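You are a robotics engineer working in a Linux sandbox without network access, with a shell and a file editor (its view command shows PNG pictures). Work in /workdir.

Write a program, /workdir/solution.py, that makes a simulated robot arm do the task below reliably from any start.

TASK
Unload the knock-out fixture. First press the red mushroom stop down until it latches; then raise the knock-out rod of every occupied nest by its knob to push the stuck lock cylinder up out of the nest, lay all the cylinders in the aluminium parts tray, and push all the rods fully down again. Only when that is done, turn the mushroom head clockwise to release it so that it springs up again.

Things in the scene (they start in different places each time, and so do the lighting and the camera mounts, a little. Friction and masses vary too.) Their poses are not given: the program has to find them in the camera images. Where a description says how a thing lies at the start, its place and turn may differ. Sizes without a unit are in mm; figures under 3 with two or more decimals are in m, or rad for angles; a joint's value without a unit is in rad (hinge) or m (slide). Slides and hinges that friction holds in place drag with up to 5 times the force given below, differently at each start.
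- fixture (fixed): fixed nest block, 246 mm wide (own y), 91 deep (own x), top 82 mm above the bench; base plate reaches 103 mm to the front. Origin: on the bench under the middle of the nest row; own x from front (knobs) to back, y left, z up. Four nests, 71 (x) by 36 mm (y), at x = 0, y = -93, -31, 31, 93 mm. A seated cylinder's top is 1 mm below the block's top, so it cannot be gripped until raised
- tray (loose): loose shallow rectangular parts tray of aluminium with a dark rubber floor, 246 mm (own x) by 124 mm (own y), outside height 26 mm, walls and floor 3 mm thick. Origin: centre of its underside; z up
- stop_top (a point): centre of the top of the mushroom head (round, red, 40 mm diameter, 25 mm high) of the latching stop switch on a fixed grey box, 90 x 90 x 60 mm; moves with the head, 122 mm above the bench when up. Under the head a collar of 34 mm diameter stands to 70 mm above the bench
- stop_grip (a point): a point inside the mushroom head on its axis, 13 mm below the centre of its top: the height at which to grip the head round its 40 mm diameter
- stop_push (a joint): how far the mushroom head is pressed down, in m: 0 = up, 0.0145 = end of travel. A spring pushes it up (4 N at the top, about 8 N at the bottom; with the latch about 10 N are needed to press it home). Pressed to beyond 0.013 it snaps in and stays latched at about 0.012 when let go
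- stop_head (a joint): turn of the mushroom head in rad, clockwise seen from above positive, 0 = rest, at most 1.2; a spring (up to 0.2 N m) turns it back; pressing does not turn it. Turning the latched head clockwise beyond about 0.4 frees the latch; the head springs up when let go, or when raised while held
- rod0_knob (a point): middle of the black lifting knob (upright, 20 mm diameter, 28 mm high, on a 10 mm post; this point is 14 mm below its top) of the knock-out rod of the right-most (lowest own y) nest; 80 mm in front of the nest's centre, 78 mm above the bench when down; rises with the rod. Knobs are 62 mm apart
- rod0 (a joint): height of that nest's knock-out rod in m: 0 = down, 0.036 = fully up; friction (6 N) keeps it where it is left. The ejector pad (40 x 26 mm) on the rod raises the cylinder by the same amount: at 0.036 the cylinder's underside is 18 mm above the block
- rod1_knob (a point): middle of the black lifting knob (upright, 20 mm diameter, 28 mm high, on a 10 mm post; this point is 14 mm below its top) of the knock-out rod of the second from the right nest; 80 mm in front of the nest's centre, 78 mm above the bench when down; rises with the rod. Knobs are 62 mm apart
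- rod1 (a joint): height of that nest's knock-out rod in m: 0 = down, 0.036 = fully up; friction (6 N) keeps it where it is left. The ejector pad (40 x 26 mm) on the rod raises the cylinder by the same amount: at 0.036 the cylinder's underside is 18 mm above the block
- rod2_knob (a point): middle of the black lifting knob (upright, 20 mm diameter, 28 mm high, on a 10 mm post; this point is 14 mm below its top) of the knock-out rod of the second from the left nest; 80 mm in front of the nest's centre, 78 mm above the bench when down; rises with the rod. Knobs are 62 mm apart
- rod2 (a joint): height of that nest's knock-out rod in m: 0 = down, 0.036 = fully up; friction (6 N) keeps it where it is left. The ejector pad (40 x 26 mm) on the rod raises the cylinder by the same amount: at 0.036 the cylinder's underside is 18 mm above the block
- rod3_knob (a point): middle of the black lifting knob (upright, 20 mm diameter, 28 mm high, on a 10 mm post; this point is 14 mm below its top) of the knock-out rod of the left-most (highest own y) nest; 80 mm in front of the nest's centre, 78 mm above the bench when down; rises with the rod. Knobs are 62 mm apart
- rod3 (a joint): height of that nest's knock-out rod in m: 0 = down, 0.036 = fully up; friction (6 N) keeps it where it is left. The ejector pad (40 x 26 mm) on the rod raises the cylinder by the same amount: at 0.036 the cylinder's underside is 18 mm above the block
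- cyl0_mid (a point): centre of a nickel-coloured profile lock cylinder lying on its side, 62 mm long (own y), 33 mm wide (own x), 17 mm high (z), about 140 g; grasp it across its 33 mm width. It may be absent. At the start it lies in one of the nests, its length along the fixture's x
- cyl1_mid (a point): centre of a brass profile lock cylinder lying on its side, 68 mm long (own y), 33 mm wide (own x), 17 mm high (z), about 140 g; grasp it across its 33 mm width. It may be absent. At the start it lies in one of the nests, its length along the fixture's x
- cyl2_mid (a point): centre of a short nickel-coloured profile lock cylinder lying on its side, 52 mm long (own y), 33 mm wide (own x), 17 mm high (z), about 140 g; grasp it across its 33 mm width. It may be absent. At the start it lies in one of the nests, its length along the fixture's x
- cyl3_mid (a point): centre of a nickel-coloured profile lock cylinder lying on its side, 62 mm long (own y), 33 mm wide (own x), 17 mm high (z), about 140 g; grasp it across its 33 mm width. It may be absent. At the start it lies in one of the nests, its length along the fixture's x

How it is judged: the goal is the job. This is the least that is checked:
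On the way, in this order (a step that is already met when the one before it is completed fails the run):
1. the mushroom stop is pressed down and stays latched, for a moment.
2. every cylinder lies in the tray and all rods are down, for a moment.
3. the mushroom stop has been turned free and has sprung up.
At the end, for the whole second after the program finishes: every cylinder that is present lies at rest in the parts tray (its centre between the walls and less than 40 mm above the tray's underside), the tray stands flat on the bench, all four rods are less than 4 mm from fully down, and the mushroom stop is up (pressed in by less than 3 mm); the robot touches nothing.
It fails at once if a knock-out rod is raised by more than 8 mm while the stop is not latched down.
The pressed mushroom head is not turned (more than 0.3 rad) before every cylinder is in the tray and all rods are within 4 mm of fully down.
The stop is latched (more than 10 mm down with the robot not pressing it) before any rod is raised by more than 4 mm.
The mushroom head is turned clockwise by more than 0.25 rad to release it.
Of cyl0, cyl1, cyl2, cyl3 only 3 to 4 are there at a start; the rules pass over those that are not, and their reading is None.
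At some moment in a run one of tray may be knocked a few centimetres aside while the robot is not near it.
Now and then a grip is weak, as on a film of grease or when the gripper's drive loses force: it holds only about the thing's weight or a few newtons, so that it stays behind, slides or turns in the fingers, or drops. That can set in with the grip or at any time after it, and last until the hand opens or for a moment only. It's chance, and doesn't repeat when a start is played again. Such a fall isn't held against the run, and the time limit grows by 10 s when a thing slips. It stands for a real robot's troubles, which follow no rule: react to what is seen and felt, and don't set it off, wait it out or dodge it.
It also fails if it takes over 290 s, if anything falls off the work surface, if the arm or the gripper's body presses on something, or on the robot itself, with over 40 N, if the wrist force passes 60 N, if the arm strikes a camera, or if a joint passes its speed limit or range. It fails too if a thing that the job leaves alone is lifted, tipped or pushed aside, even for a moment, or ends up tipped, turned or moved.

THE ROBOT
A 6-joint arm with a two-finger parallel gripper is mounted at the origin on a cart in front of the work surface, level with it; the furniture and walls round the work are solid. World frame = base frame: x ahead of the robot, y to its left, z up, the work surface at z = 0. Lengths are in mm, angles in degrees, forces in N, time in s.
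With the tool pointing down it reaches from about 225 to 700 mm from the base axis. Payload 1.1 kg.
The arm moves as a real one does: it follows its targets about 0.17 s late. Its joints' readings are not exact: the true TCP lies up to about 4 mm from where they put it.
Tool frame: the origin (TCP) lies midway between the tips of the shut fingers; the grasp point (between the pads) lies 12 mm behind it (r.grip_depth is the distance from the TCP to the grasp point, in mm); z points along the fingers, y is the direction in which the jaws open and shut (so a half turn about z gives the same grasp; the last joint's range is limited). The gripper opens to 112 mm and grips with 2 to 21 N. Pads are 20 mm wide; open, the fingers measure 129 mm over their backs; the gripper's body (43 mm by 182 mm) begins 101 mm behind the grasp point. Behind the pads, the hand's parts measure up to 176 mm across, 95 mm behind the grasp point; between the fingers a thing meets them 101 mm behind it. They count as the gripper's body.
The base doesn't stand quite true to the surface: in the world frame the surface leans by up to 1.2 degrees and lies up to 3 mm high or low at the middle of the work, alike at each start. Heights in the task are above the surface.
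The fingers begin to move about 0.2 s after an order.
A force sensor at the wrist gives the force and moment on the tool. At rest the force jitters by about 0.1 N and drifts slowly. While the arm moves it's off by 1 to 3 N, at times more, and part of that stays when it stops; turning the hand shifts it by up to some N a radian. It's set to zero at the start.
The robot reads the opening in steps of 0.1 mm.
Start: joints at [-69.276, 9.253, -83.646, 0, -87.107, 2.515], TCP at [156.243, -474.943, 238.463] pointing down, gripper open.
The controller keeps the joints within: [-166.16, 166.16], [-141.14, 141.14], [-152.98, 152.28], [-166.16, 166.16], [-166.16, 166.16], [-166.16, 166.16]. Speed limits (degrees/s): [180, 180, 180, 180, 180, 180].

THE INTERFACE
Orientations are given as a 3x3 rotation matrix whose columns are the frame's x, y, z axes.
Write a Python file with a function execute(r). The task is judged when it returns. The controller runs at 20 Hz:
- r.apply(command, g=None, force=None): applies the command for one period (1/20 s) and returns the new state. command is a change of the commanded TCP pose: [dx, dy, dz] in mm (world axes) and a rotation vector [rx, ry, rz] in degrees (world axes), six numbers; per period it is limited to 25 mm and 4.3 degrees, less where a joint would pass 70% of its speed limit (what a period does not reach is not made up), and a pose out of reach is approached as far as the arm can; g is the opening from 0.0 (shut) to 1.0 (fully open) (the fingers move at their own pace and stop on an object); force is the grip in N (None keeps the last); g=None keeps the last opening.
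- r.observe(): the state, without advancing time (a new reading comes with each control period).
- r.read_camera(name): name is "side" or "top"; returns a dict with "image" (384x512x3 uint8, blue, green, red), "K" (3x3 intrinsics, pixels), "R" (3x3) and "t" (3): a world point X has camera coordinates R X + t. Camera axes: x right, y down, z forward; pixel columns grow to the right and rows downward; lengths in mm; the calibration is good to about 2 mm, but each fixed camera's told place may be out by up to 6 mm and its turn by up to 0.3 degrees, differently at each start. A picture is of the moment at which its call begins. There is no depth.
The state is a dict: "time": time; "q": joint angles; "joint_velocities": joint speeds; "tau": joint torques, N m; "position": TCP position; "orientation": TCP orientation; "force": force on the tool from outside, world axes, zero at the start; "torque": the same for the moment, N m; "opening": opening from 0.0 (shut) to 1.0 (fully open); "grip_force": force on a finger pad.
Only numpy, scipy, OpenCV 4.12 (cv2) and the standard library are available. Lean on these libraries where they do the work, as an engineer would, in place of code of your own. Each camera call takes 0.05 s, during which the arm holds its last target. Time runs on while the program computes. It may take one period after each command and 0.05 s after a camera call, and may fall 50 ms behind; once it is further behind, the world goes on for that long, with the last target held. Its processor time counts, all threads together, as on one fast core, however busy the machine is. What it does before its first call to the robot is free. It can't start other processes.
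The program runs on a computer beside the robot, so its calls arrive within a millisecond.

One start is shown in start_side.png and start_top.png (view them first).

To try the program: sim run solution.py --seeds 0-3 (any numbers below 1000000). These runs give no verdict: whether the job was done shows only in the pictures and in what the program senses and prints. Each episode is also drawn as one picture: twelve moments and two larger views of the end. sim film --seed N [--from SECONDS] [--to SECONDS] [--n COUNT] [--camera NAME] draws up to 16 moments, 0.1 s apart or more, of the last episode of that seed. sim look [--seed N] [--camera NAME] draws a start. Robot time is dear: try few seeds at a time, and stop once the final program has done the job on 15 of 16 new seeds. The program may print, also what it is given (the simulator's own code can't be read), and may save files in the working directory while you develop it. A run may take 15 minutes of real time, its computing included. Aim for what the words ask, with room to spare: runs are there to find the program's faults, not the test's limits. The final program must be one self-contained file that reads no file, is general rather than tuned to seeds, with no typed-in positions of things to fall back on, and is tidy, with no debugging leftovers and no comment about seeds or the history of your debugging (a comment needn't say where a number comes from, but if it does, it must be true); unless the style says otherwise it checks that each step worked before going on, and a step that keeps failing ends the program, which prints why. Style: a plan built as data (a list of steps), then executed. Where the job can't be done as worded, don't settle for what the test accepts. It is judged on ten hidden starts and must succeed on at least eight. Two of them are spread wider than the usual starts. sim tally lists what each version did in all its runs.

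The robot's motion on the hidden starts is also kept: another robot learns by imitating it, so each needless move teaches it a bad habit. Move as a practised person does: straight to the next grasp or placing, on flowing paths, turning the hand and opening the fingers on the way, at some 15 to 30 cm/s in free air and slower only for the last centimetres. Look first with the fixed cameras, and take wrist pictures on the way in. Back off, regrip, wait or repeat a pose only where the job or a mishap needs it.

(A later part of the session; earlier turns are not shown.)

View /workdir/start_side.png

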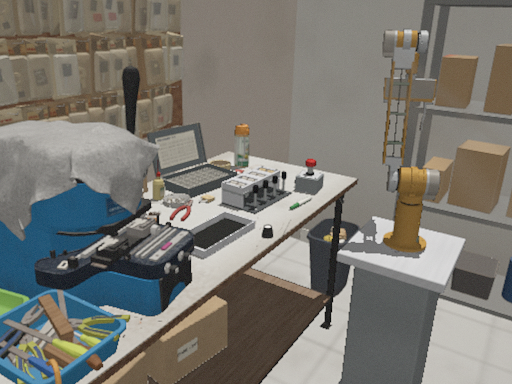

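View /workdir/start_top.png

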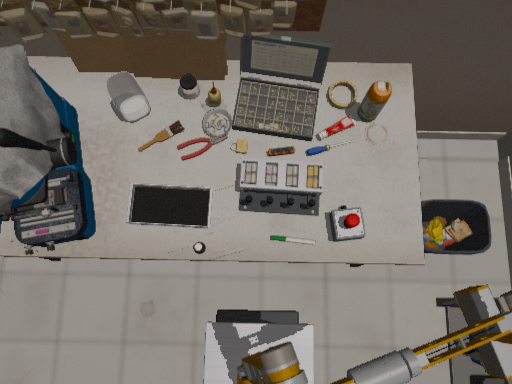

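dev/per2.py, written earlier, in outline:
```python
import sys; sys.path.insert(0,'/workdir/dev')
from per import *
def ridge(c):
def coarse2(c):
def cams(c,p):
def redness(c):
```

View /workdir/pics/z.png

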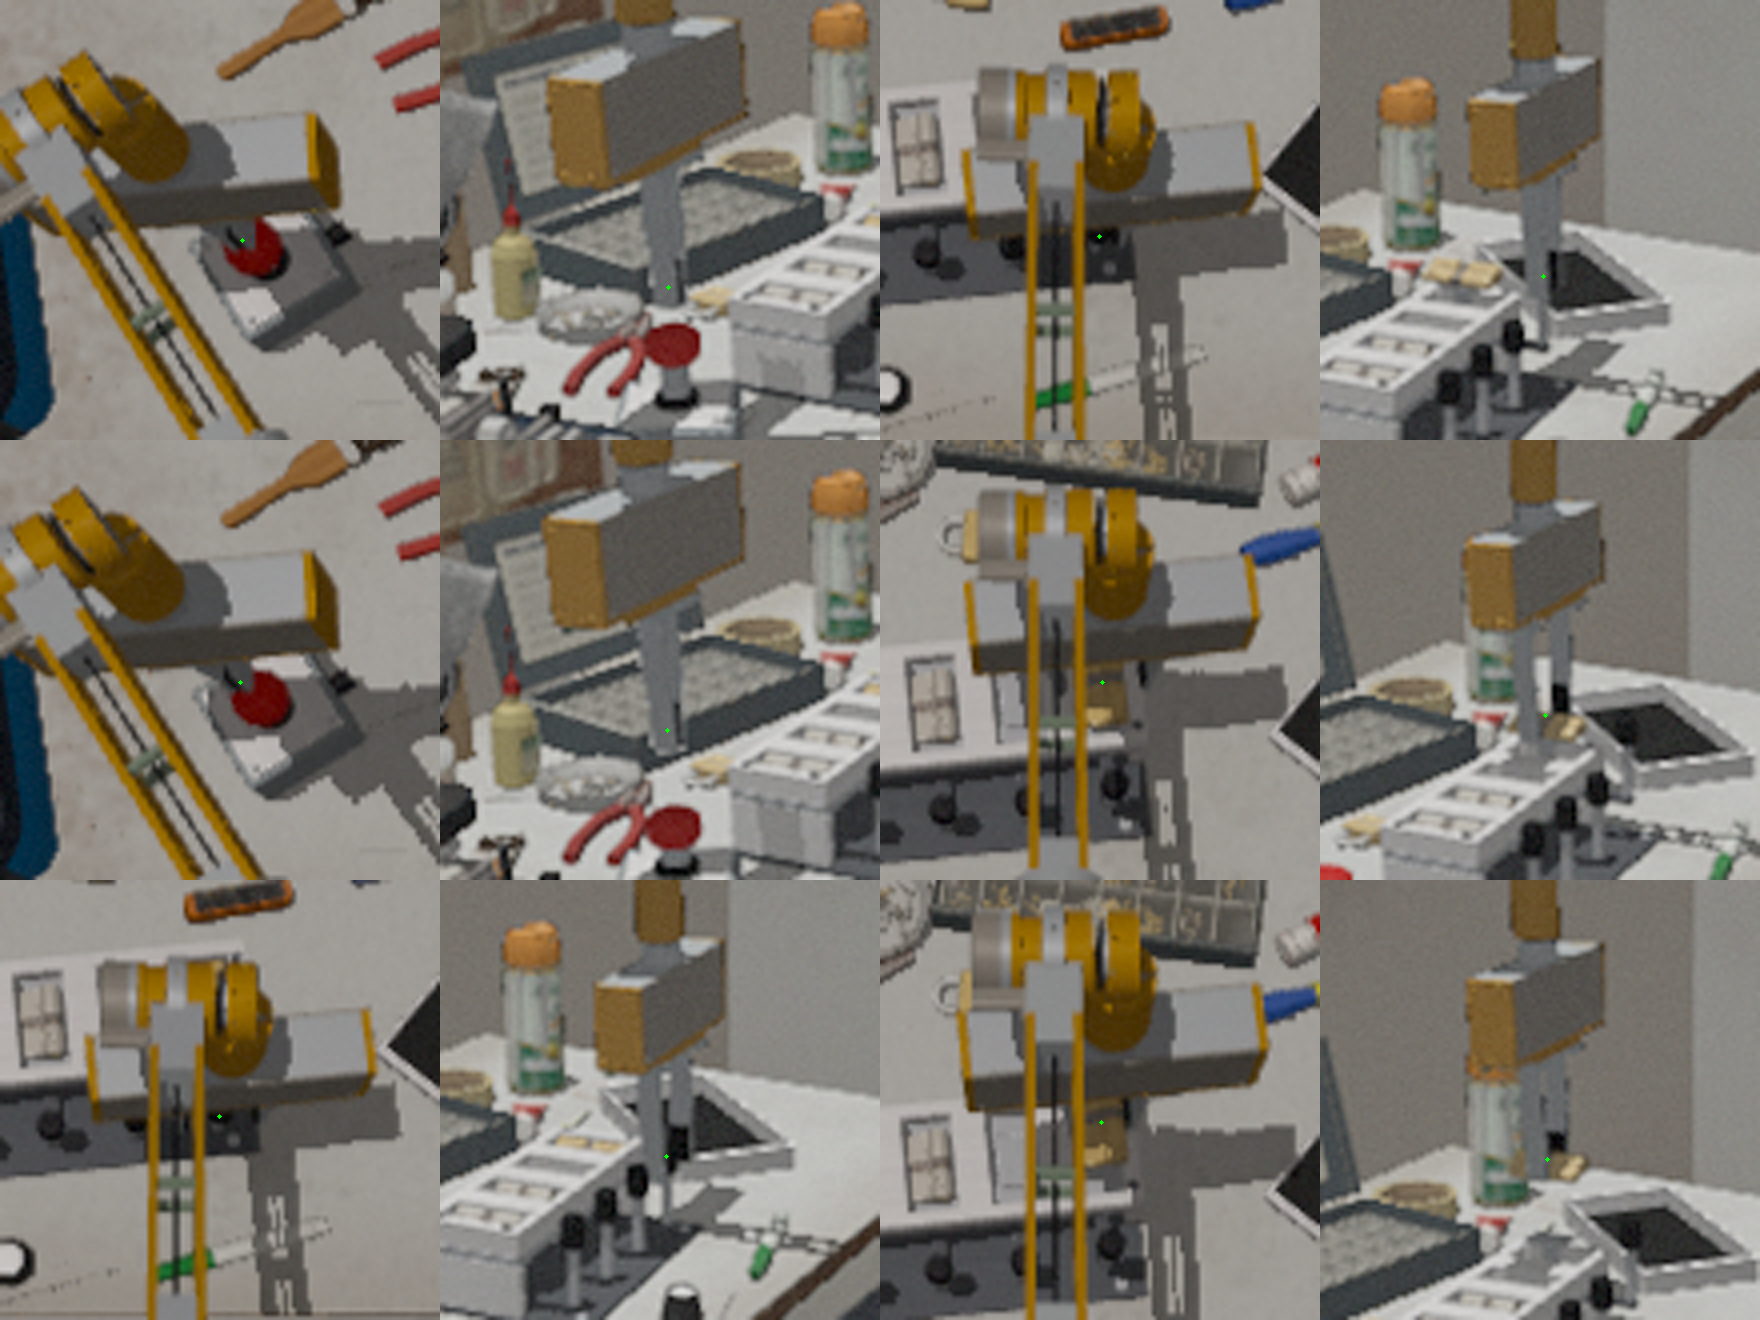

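```bash
cd /workdir; python3 - <<'E'
import sys; sys.path.insert(0,'dev')
from per2 import *
from scipy.spatial.transform import Rotation as Ro
np.set_printoptions(precision=2,suppress=True,linewidth=200)
for s in range(24):
    d=L(s); S=stop(d['top'])[0][1]; c=d['side']; m=(redness(c)>.35).astype(np.uint8); n,lab,st,cen=cv2.connectedComponentsWithStats(m)
    uv=project(c,S); i=np.linalg.norm(cen-uv,axis=1).argmin(); z=(c['R']@S+c['t'])[2]
    print(s,d['s']['position'],d['s']['q'],S[:2].round(),((cen[i]-uv)*z/460).round(1),st[i,4])
log,pics,p,S=pickle.load(open('data/e1.pkl','rb'))
def Rz(a): return np.array([[np.cos(a),np.sin(a),0],[np.sin(a),-np.cos(a),0],[0,0,-1]])
for k in pics:
    s=pics[k][2]; print(k,s['q'],s['tau'],Ro.from_matrix(s['orientation']@Rz(p[2]).T).as_rotvec(degrees=True),s['position'])
E
```

View /workdir/pics/film_29_0.png

```text
0 [ 158.69 -475.11  238.35] [-69.13   9.25 -83.65   0.17 -86.93   2.41] [517. 338.] [-19.  21.] 232
1 [ 158.69 -475.11  238.36] [-69.13   9.25 -83.65   0.17 -86.93   2.41] [406. 406.] [1.7 0.9] 146
2 [ 158.69 -475.11  238.35] [-69.13   9.25 -83.65   0.17 -86.93   2.41] [514. 240.] [-4.6  7.4] 110
3 [ 158.7  -475.11  238.36] [-69.13   9.25 -83.65   0.17 -86.93   2.41] [395. 328.] [-4.3  1.5] 130
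4 [ 158.71 -475.11  238.37] [-69.13   9.25 -83.65   0.17 -86.93   2.41] [437. 302.] [-5.6  7.2] 130
5 [ 158.7  -475.11  238.35] [-69.13   9.25 -83.65   0.17 -86.93   2.41] [ 567. -414.] [-4.8 -0.1] 57
6 [ 158.7  -475.11  238.36] [-69.13   9.25 -83.65   0.17 -86.93   2.41] [ 451. -365.] [2.4 0.2] 58
7 [ 158.7  -475.11  238.35] [-69.13   9.25 -83.65   0.17 -86.93   2.41] [458. 292.] [-3.5  4.1] 124
8 [ 158.7  -475.11  238.35] [-69.13   9.25 -83.65   0.17 -86.93   2.41] [ 527. -364.] [ 2.6 -7. ] 55
9 [ 158.71 -475.11  238.37] [-69.13   9.25 -83.65   0.17 -86.93   2.41] [ 502. -337.] [-4.1 14.4] 56
10 [ 158.7  -475.11  238.36] [-69.13   9.25 -83.65   0.17 -86.93   2.41] [561. 331.] [-8.9 10.3] 133
11 [ 158.7  -475.11  238.35] [-69.13   9.25 -83.65   0.17 -86.93   2.41] [ 409. -410.] [-19.3  -3.5] 48
12 [ 158.7  -475.11  238.36] [-69.13   9.25 -83.65   0.17 -86.93   2.41] [430. 262.] [-4.4  2.9] 121
13 [ 158.7  -475.11  238.36] [-69.13   9.25 -83.65   0.17 -86.93   2.41] [553. 269.] [7.5 2.6] 117
14 [ 158.7  -475.11  238.35] [-69.13   9.25 -83.65   0.17 -86.93   2.41] [ 559. -352.] [-3.8 -1.5] 56
15 [ 158.7  -475.12  238.35] [-69.13   9.25 -83.65   0.17 -86.93   2.41] [ 456. -284.] [3.9 5.1] 65
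16 [ 158.7  -475.11  238.36] [-69.13   9.25 -83.65   0.17 -86.93   2.41] [502. 329.] [-7.4 -0.7] 125
17 [ 158.69 -475.11  238.37] [-69.13   9.25 -83.65   0.17 -86.93   2.41] [ 502. -368.] [-1.7 -8.2] 57
18 [ 158.7  -475.11  238.35] [-69.13   9.25 -83.65   0.17 -86.93   2.41] [ 497. -286.] [0.1 4. ] 62
19 [ 158.71 -475.11  238.35] [-69.13   9.25 -83.65   0.17 -86.93   2.41] [ 403. -417.] [-3.   0.1] 51
20 [ 158.7  -475.11  238.35] [-69.13   9.25 -83.65   0.17 -86.93   2.41] [ 528. -290.] [-10.9  -4. ] 56
21 [ 158.71 -475.11  238.35] [-69.13   9.25 -83.65   0.17 -86.93   2.41] [ 563. -372.] [10.9  7. ] 51
22 [ 158.7  -475.11  238.36] [-69.13   9.25 -83.65   0.17 -86.93   2.41] [ 432. -258.] [-1.3  5.2] 61
23 [ 158.7  -475.11  238.35] [-69.13   9.25 -83.65   0.17 -86.93   2.41] [413. 402.] [-2.1  9.4] 150
0 [-69.13   9.25 -83.65   0.17 -86.93   2.41] [ -0.18 -12.1    9.02  -0.46  -0.04   0.  ] [  0.06  -0.25 -76.86] [ 158.69 -475.11  238.36]
stop [ 35.39  28.84 -71.35  -0.07 -80.    30.34] [  0.8  -12.09   6.35  -0.16   0.11  -0.02] [-0.16  0.12 -0.24] [514.64 338.3  140.53]
pressed [ 35.55  29.78 -74.44  -0.39 -75.54  30.08] [ 0.47 -3.29  1.05  0.11  2.59  0.04] [-0.17 -0.42  0.26] [515.89 339.08 107.54]
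latched [ 35.4   28.37 -69.49  -0.05 -82.4   30.33] [  0.28 -16.63   8.9   -0.59  -0.17   0.05] [-0.19  0.18 -0.23] [514.25 338.29 159.65]
knob [  -1.43   12.09 -103.74   -0.22  -64.3    -6.4 ] [-0.47 -7.95  5.7  -0.54  0.1   0.04] [-0.19  0.14 -0.24] [473.57 -34.84  66.22]
grip [  -1.55   12.1  -103.74   -0.27  -64.28   -6.42] [ 0.36 -8.03  5.73  0.49 -0.4   0.04] [-0.24  0.13 -0.32] [473.6  -36.09  66.15]
lifted [  -1.56   10.2  -101.09   -0.2   -69.25   -6.42] [  1.1  -18.12   9.64   0.44  -3.57   0.03] [-0.18  0.54 -0.37] [472.73 -35.84 100.53]
cyl [ -0.46  21.06 -87.18  -0.2  -71.84  -5.46] [  0.6  -10.22   6.09  -0.52   0.11   0.04] [-0.19  0.08 -0.24] [553.6  -27.43 102.86]
carry [ -0.45  18.89 -82.32  -0.2  -78.97  -5.48] [  0.13 -15.38   9.42  -0.21  -0.19  -0.04] [-0.19  0.18 -0.24] [553.07 -27.33 159.91]
```

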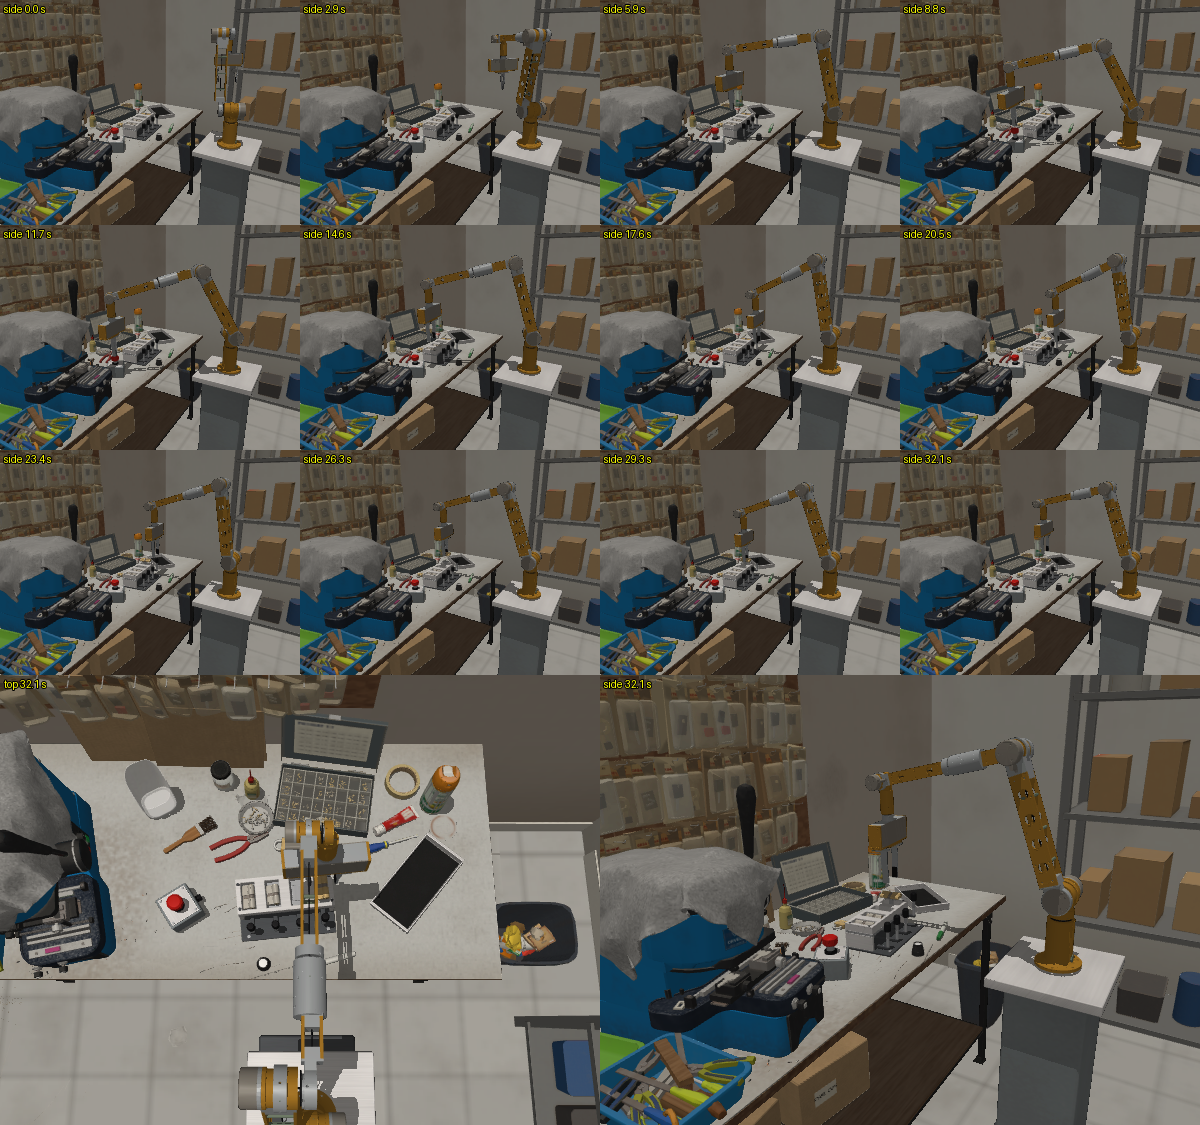

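```bash
cd /workdir; cat > dev/hand.py <<'E'
import sys; sys.path.insert(0,'/workdir/dev')
from per2 import *
np.set_printoptions(precision=2,suppress=True,linewidth=200)
log,pics,p,S=pickle.load(open('data/e1.pkl','rb'))
def corners(s,h0,h1,w=21.5,l=91):
    P=np.array([(x,y,-z) for z in(h0,h1) for x,y in((w,l),(w,-l),(-w,-l),(-w,l))]); return s['position']+P@s['orientation'].T
rows=[]
for k in ['0','stop','cyl']:
    t,sd,st=pics[k]; o=[]
    for c in (t,sd):
        u,v=project(c,st['position']+[0,0,150]).astype(int); im=cv2.copyMakeBorder(c['image'],60,60,60,60,0)[v+20:v+100,u+5:u+115]; im=cv2.resize(im,None,fx=8,fy=8,interpolation=cv2.INTER_CUBIC)
        q=((project(c,corners(st,112.5,185))-[u-55,v-40]+.5)*8).astype(int)
        for i in range(4):
            for a,b in((i,(i+1)%4),(i+4,(i+1)%4+4),(i,i+4)): cv2.line(im,tuple(q[a]),tuple(q[b]),(0,255,0),1)
        o.append(im)
    rows.append(np.hstack(o))
cv2.imwrite('pics/z.png',np.vstack(rows))
E
python3 dev/hand.py
```

View /workdir/pics/z.png

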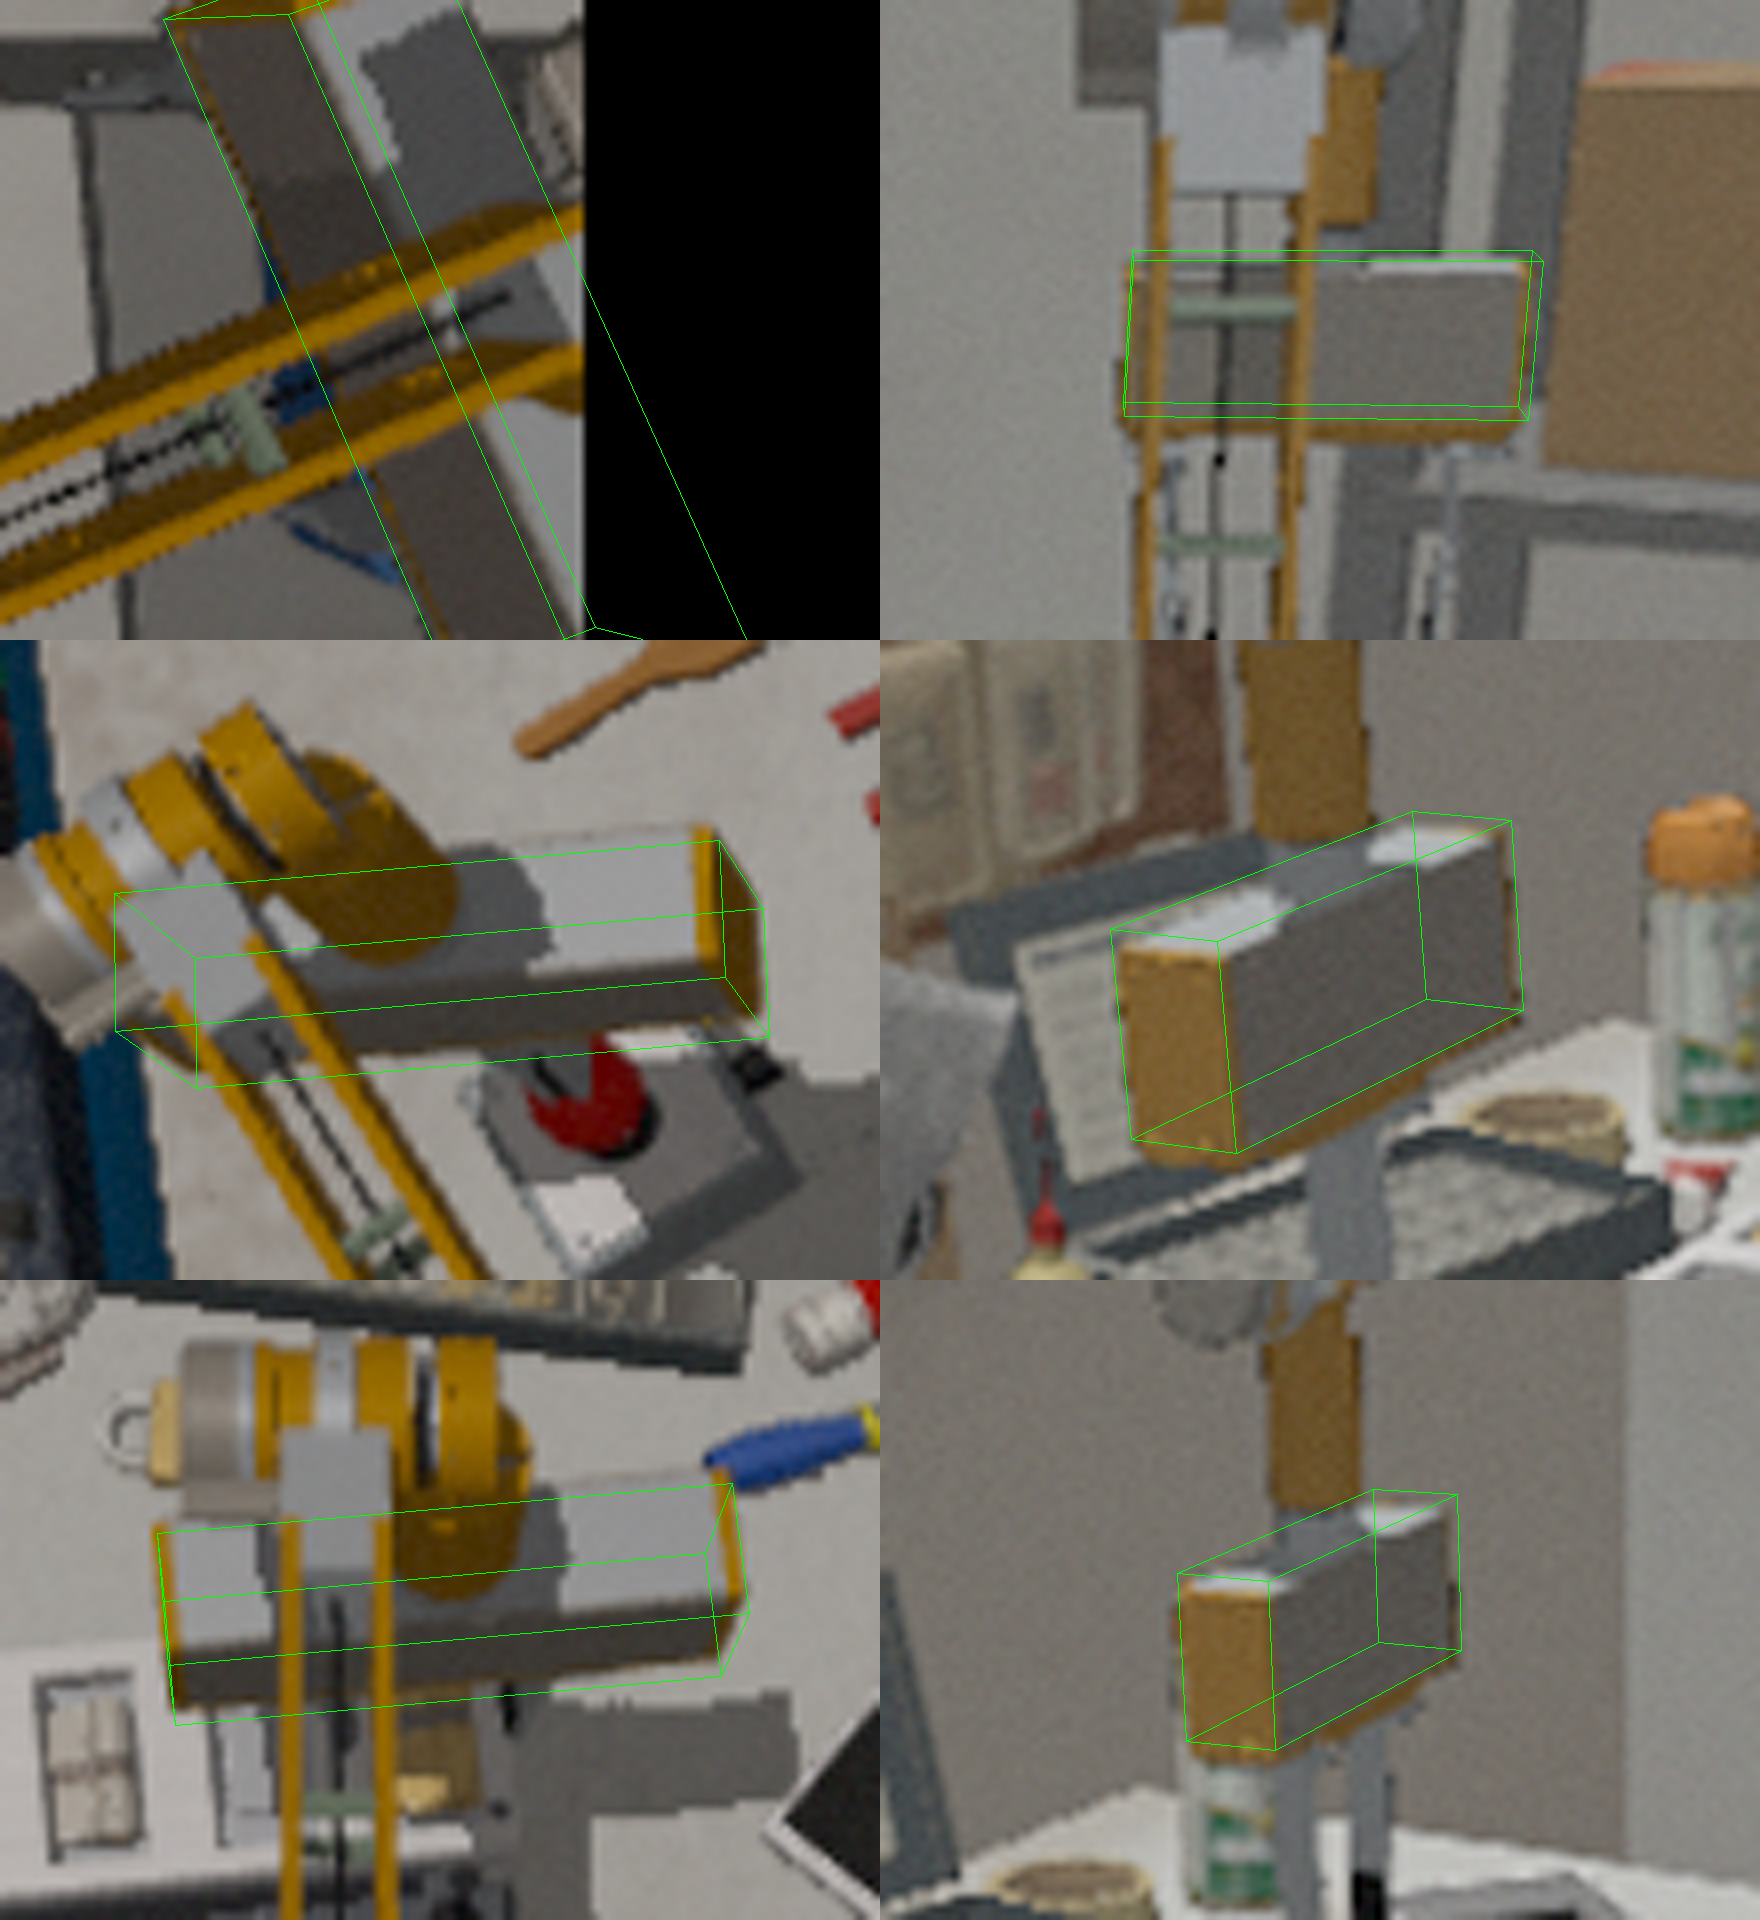

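```bash
cd /workdir; cat > dev/kin.py <<'E'
import sys; sys.path.insert(0,'/workdir/dev')
from per2 import *
from scipy.spatial.transform import Rotation as Ro
np.set_printoptions(precision=2,suppress=True,linewidth=200)
log,pics,p,S=pickle.load(open('data/e1.pkl','rb'))
Q=np.array([l['q'] for l in log]);P=np.array([l['position'] for l in log])
def fk(q,k):
    a=np.radians(q[...,1]); b=a-np.radians(q[...,2]); c=b-np.radians(q[...,4])
    return np.stack([k[0]+k[2]*np.sin(a)+k[3]*np.sin(b)+k[4]*np.sin(c), k[1]+k[2]*np.cos(a)+k[3]*np.cos(b)+k[4]*np.cos(c)],-1)
q1=np.radians(Q[:,0]); rad=P[:,0]*np.cos(q1)+P[:,1]*np.sin(q1); print('lateral',(-P[:,0]*np.sin(q1)+P[:,1]*np.cos(q1))[::60])
r=optimize.least_squares(lambda k:(fk(Q,k)-np.c_[rad,P[:,2]]).ravel(),[0,200,400,400,300]); k=r.x; print(k,np.abs(r.fun).max())
def ik(rz,pitch=180):
    return optimize.least_squares(lambda q:np.r_[fk(np.array([0,q[0],q[1],0,q[2]]),k)-rz,q[0]-q[1]-q[2]-pitch],[10,-90,-70]).x
def J(q):
    q=np.array([0,q[0],q[1],0,q[2]]); return np.array([(fk(q+1e-3*np.eye(5)[i],k)-fk(q,k))/np.radians(1e-3) for i in(1,2,4)]).T
for t,F in((11.69,(-7.1,20.5)),(22.29,(10.1,-14.5)),(29.69,(-2.2,9.2))):
    l=min(log,key=lambda l:abs(l['time']-t)); c=l['cmd']+[-2.45,.17,.1]; a=np.radians(l['q'][0]); q=ik([c[0]*np.cos(a)+c[1]*np.sin(a),c[2]]); dq=l['q'][[1,2,4]]-q
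    tau=J(q).T@F/1000; print(dq,tau,tau/np.radians(dq),l['tau'][[1,2,4]])
for K in ([np.array([380,380,380.])]):
  for R in (400,450,500,550,600,650,700):
    j=J(ik([R,90])); print(R,(j@np.diag(1/K)@j.T/1000).ravel())
E
python3 dev/kin.py
cat > dev/per3.py <<'E'
import sys; sys.path.insert(0,'/workdir/dev')
from per2 import *
def eye(c): return -c['R'].T@c['t']
def hand(c,s,dbg=None):
    R=s['orientation']; top=s['position']-185*R[:,2]; m=22
    G=grid(np.arange(-50-m,51+m),np.arange(-100-m,101+m),0)
    im=sample(c['image'].astype(np.float32),project(c,top+G@R.T))
    orange=np.clip((im[...,2]-im[...,0])/(im[...,2]+im[...,0]+20),0,.6)
    lg=np.log(im+15)
    ex=np.tanh(np.linalg.norm(np.gradient(cv2.GaussianBlur(lg,(0,0),1),axis=0),axis=2)/.25)
    e=R.T@(eye(c)-top); shift=e[:2]*72/(72-e[2])
    x,y=np.meshgrid(np.arange(-50,51.),np.arange(-100,101.),indexing='ij')
    line=lambda d:np.exp(-d**2/1.5)
    near=np.sign(e[0])
    Kx=(line(abs(x)-21.5)*(abs(y)>35)*(abs(y)<91)+line(x-near*21.5-shift[0])*(abs(y-shift[1])<80)*(abs(y)>35))
    Kc=(abs(x)<21.5)*(line((abs(y)-88.5)/1.5)-line((abs(y)-82.5)/1.5))
    sc=cv2.matchTemplate(ex.astype(np.float32),(Kx/Kx.sum()).astype(np.float32),cv2.TM_CCORR)+2*cv2.matchTemplate(orange,(Kc/Kc[Kc>0].sum()).astype(np.float32),cv2.TM_CCORR)
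    up=cv2.resize(sc,None,fx=4,fy=4,interpolation=cv2.INTER_CUBIC)
    ij=np.array(np.unravel_index(up.argmax(),up.shape)); d=(ij+.5)/4-.5-m
    if dbg is not None: dbg.append((im,sc))
    return (R[:,:2]@d)[:2],up.max()
if __name__=='__main__':
    np.set_printoptions(precision=2,suppress=True,linewidth=200)
    log,pics,p,S=pickle.load(open('data/e1.pkl','rb'))
    for k in pics:
        t=time.time(); print(k,hand(pics[k][0],pics[k][2]),time.time()-t)
E
python3 dev/per3.py
```

```text
lateral [-21.02 -22.34 -22.4  -22.3  -22.15 -22.93 -23.79 -22.98 -23.06 -22.98]
[  0.39 197.79 383.5  438.06 315.66] 0.22912745983940397
[-0.44  1.03 -1.22] [-11.87   5.56  -2.24] [1555.24  310.92  104.92] [-3.28  1.07  2.56]
[ 0.83 -0.38  0.67] [ 5.99 -1.26  3.19] [414.85 191.73 273.53] [-18.12   9.66  -3.57]
[-0.24  0.61 -0.63] [-4.86  2.79 -0.69] [1184.09  261.47   62.67] [-5.98  3.38  0.84]
400 [0.93 0.63 0.63 0.84]
450 [0.92 0.64 0.64 0.96]
500 [0.9  0.65 0.65 1.09]
550 [0.86 0.66 0.66 1.24]
600 [0.82 0.66 0.66 1.41]
650 [0.76 0.65 0.65 1.59]
700 [0.68 0.64 0.64 1.78]
0 (array([ 3.32, -1.66]), np.float32(1.067801)) 0.0179746150970459
stop (array([6.12, 3.18]), np.float32(1.2420318)) 0.011674642562866211
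pressed (array([6.09, 3.23]), np.float32(1.2143074)) 0.012034177780151367
latched (array([6.12, 3.18]), np.float32(1.2577415)) 0.01168060302734375
knob (array([3.49, 1.69]), np.float32(1.3826351)) 0.01198434829711914
grip (array([4.24, 1.75]), np.float32(1.3821256)) 0.011960744857788086
lifted (array([4.26, 1.5 ]), np.float32(1.38369)) 0.012183189392089844
cyl (array([5.01, 1.57]), np.float32(1.458162)) 0.012511014938354492
carry (array([5.28, 1.35]), np.float32(1.5104983)) 0.012797117233276367
```

```bash
cd /workdir; cat > dev/per4.py <<'E'
import sys; sys.path.insert(0,'/workdir/dev')
from per3 import *
def search(im,xs,ys,angles,half,kernel):
    h=np.arange(-half,half+1)*3.; G=grid(h,h,0); best=(-1e9,)
    for a in angles:
        P=place((0,0,-a),G); sc=cv2.matchTemplate(im,kernel(P[...,0],P[...,1]).astype(np.float32),cv2.TM_CCORR)
        i,j=np.unravel_index(sc.argmax(),sc.shape)
        if sc[i,j]>best[0]: best=(sc[i,j],xs[i+half],ys[j+half],a)
    return best
def tray0(c):
    xs=np.arange(120,900,3);ys=np.arange(-660,660,3)
    im=sample(loggray(c),project(c,grid(xs,ys,14)))
    def k(x,y):
        d=np.maximum(abs(x)-118,abs(y)-57); a=(d<-2); b=(d>2)&(d<12); return b/b.sum()-a/a.sum()
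    return search(im,xs,ys,np.radians(np.arange(-90,90,4)),50,k)
def trayfine(c,p0):
    g=loggray(c)
    IN=np.vstack([rect(-117,117,-56,56,z,6) for z in (3,26)]); 
    N=np.where(np.abs(IN[:,:1])>116.9,np.sign(IN)*[1,0,0],np.sign(IN)*[0,1,0]); OU=IN+5*N
    def f(p):
        q=(p[0],p[1],p[2]/100); return -np.tanh((sample(g,project(c,place(q,OU)))-sample(g,project(c,place(q,IN))))/.6).mean()
    q=np.array([p0[0],p0[1],p0[2]*100])
    r=optimize.minimize(f,q,method='Nelder-Mead',options=dict(initial_simplex=np.vstack([q,q+3*np.eye(3)]),xatol=.1,fatol=1e-3))
    return np.array([r.x[0],r.x[1],r.x[2]/100]),-r.fun
if __name__=='__main__':
    np.set_printoptions(precision=2,suppress=True,linewidth=200); o=[]
    for s in range(24):
        d=L(s);c=d['top']; t=time.time(); b=tray0(c); p,f=trayfine(c,b[1:]); t=time.time()-t
        F,_=fine(c,coarse2(c)[1:]); K=place(F,[(-80,y,0) for y in NY]); K=place((0,0,-p[2]),K-[p[0],p[1],0])
        gap=np.hypot(np.maximum(abs(K[:,0])-123,0),np.maximum(abs(K[:,1])-62,0)).min()
        print(s,round(b[0],2),p,p-b[1:],round(f,2),round(t,2),'r',np.hypot(*p[:2]).round(),'knob gap',gap.round())
        im=sample(c['image'],project(c,place(p,grid(np.arange(130,-130,-1.)*0,np.arange(1.),0)))) 
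        G=grid(np.arange(110,-110,-1.),np.arange(220,-220,-1.),26)[...,[1,0,2]]*[-1,1,1]
        im=sample(c['image'],project(c,place(p,G))); cv2.rectangle(im,(220-123,110-62),(220+123,110+62),(0,255,0),1); o.append(im)
    cv2.imwrite('pics/z.png',np.vstack([np.hstack(o[i*4:i*4+4]) for i in range(6)]))
E
python3 dev/per4.py
```

View /workdir/pics/z.png

```text
0 1.31 [ 592.75 -288.18   -0.7 ] [-1.25 -0.18 -0.04] 0.82 0.1 r 659.0 knob gap 141.0
1 1.19 [ 520.17 -349.73    0.22] [-1.83  4.27 -0.03] 0.68 0.13 r 627.0 knob gap 225.0
2 1.34 [ 472.18 -371.44    0.05] [-1.82  0.56  0.02] 0.68 0.12 r 601.0 knob gap 241.0
3 1.17 [ 549.61 -362.54    0.25] [ 0.61 -2.54  0.  ] 0.56 0.11 r 658.0 knob gap 150.0
4 1.38 [ 606.15 -325.82   -1.18] [ 0.15  1.18 -0.02] 0.69 0.08 r 688.0 knob gap 250.0
5 1.32 [491.3  393.04  -0.12] [-0.7   3.04 -0.01] 0.58 0.08 r 629.0 knob gap 108.0
6 0.86 [478.75 268.46  -1.07] [ 1.75 -1.54  0.01] 0.53 0.13 r 549.0 knob gap 144.0
7 1.47 [ 547.41 -323.24   -0.59] [-1.59  0.76 -0.  ] 0.85 0.09 r 636.0 knob gap 118.0
8 1.35 [486.36 336.07   0.68] [0.36 0.07 0.02] 0.83 0.08 r 591.0 knob gap 81.0
9 1.36 [501.48 357.87   0.54] [-2.52  0.87  0.02] 0.78 0.08 r 616.0 knob gap 208.0
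10 1.21 [ 518.42 -376.01   -0.38] [-0.58 -1.01  0.01] 0.69 0.11 r 640.0 knob gap 121.0
11 1.35 [494.91 321.57   1.25] [-0.09 -2.43  0.03] 0.79 0.11 r 590.0 knob gap 121.0
12 1.44 [ 610.71 -319.89   -0.4 ] [-1.29  1.11 -0.02] 0.79 0.08 r 689.0 knob gap 179.0
13 0.97 [ 596.99 -331.95   -0.57] [-3.01  1.05  0.02] 0.76 0.14 r 683.0 knob gap 123.0
14 1.35 [508.54 354.78   0.18] [-1.46  0.78  0.01] 0.66 0.13 r 620.0 knob gap 150.0
15 0.85 [492.27 335.73   0.34] [-2.73 -0.27  0.03] 0.59 0.13 r 596.0 knob gap 103.0
16 1.21 [ 562.46 -350.9     0.97] [ 1.46 -2.9   0.03] 0.58 0.1 r 663.0 knob gap 166.0
17 0.96 [519.94 340.7    0.49] [-2.06 -1.3  -0.03] 0.71 0.09 r 622.0 knob gap 119.0
18 1.36 [549.73 342.47   1.42] [ 0.73 -2.53 -0.01] 0.67 0.13 r 648.0 knob gap 122.0
19 0.86 [492.26 408.66  -0.08] [0.26 3.66 0.02] 0.49 0.14 r 640.0 knob gap 152.0
20 1.34 [520.49 345.07  -0.53] [-1.51  0.07 -0.  ] 0.59 0.08 r 624.0 knob gap 161.0
21 0.76 [496.39 417.39   0.05] [-1.61 -2.61  0.02] 0.52 0.08 r 649.0 knob gap 151.0
22 1.31 [495.04 356.05   0.41] [-2.96 -0.95  0.02] 0.79 0.08 r 610.0 knob gap 126.0
23 1.46 [ 576.26 -341.16    0.65] [ 0.26  0.84 -0.02] 0.67 0.08 r 670.0 knob gap 349.0
```

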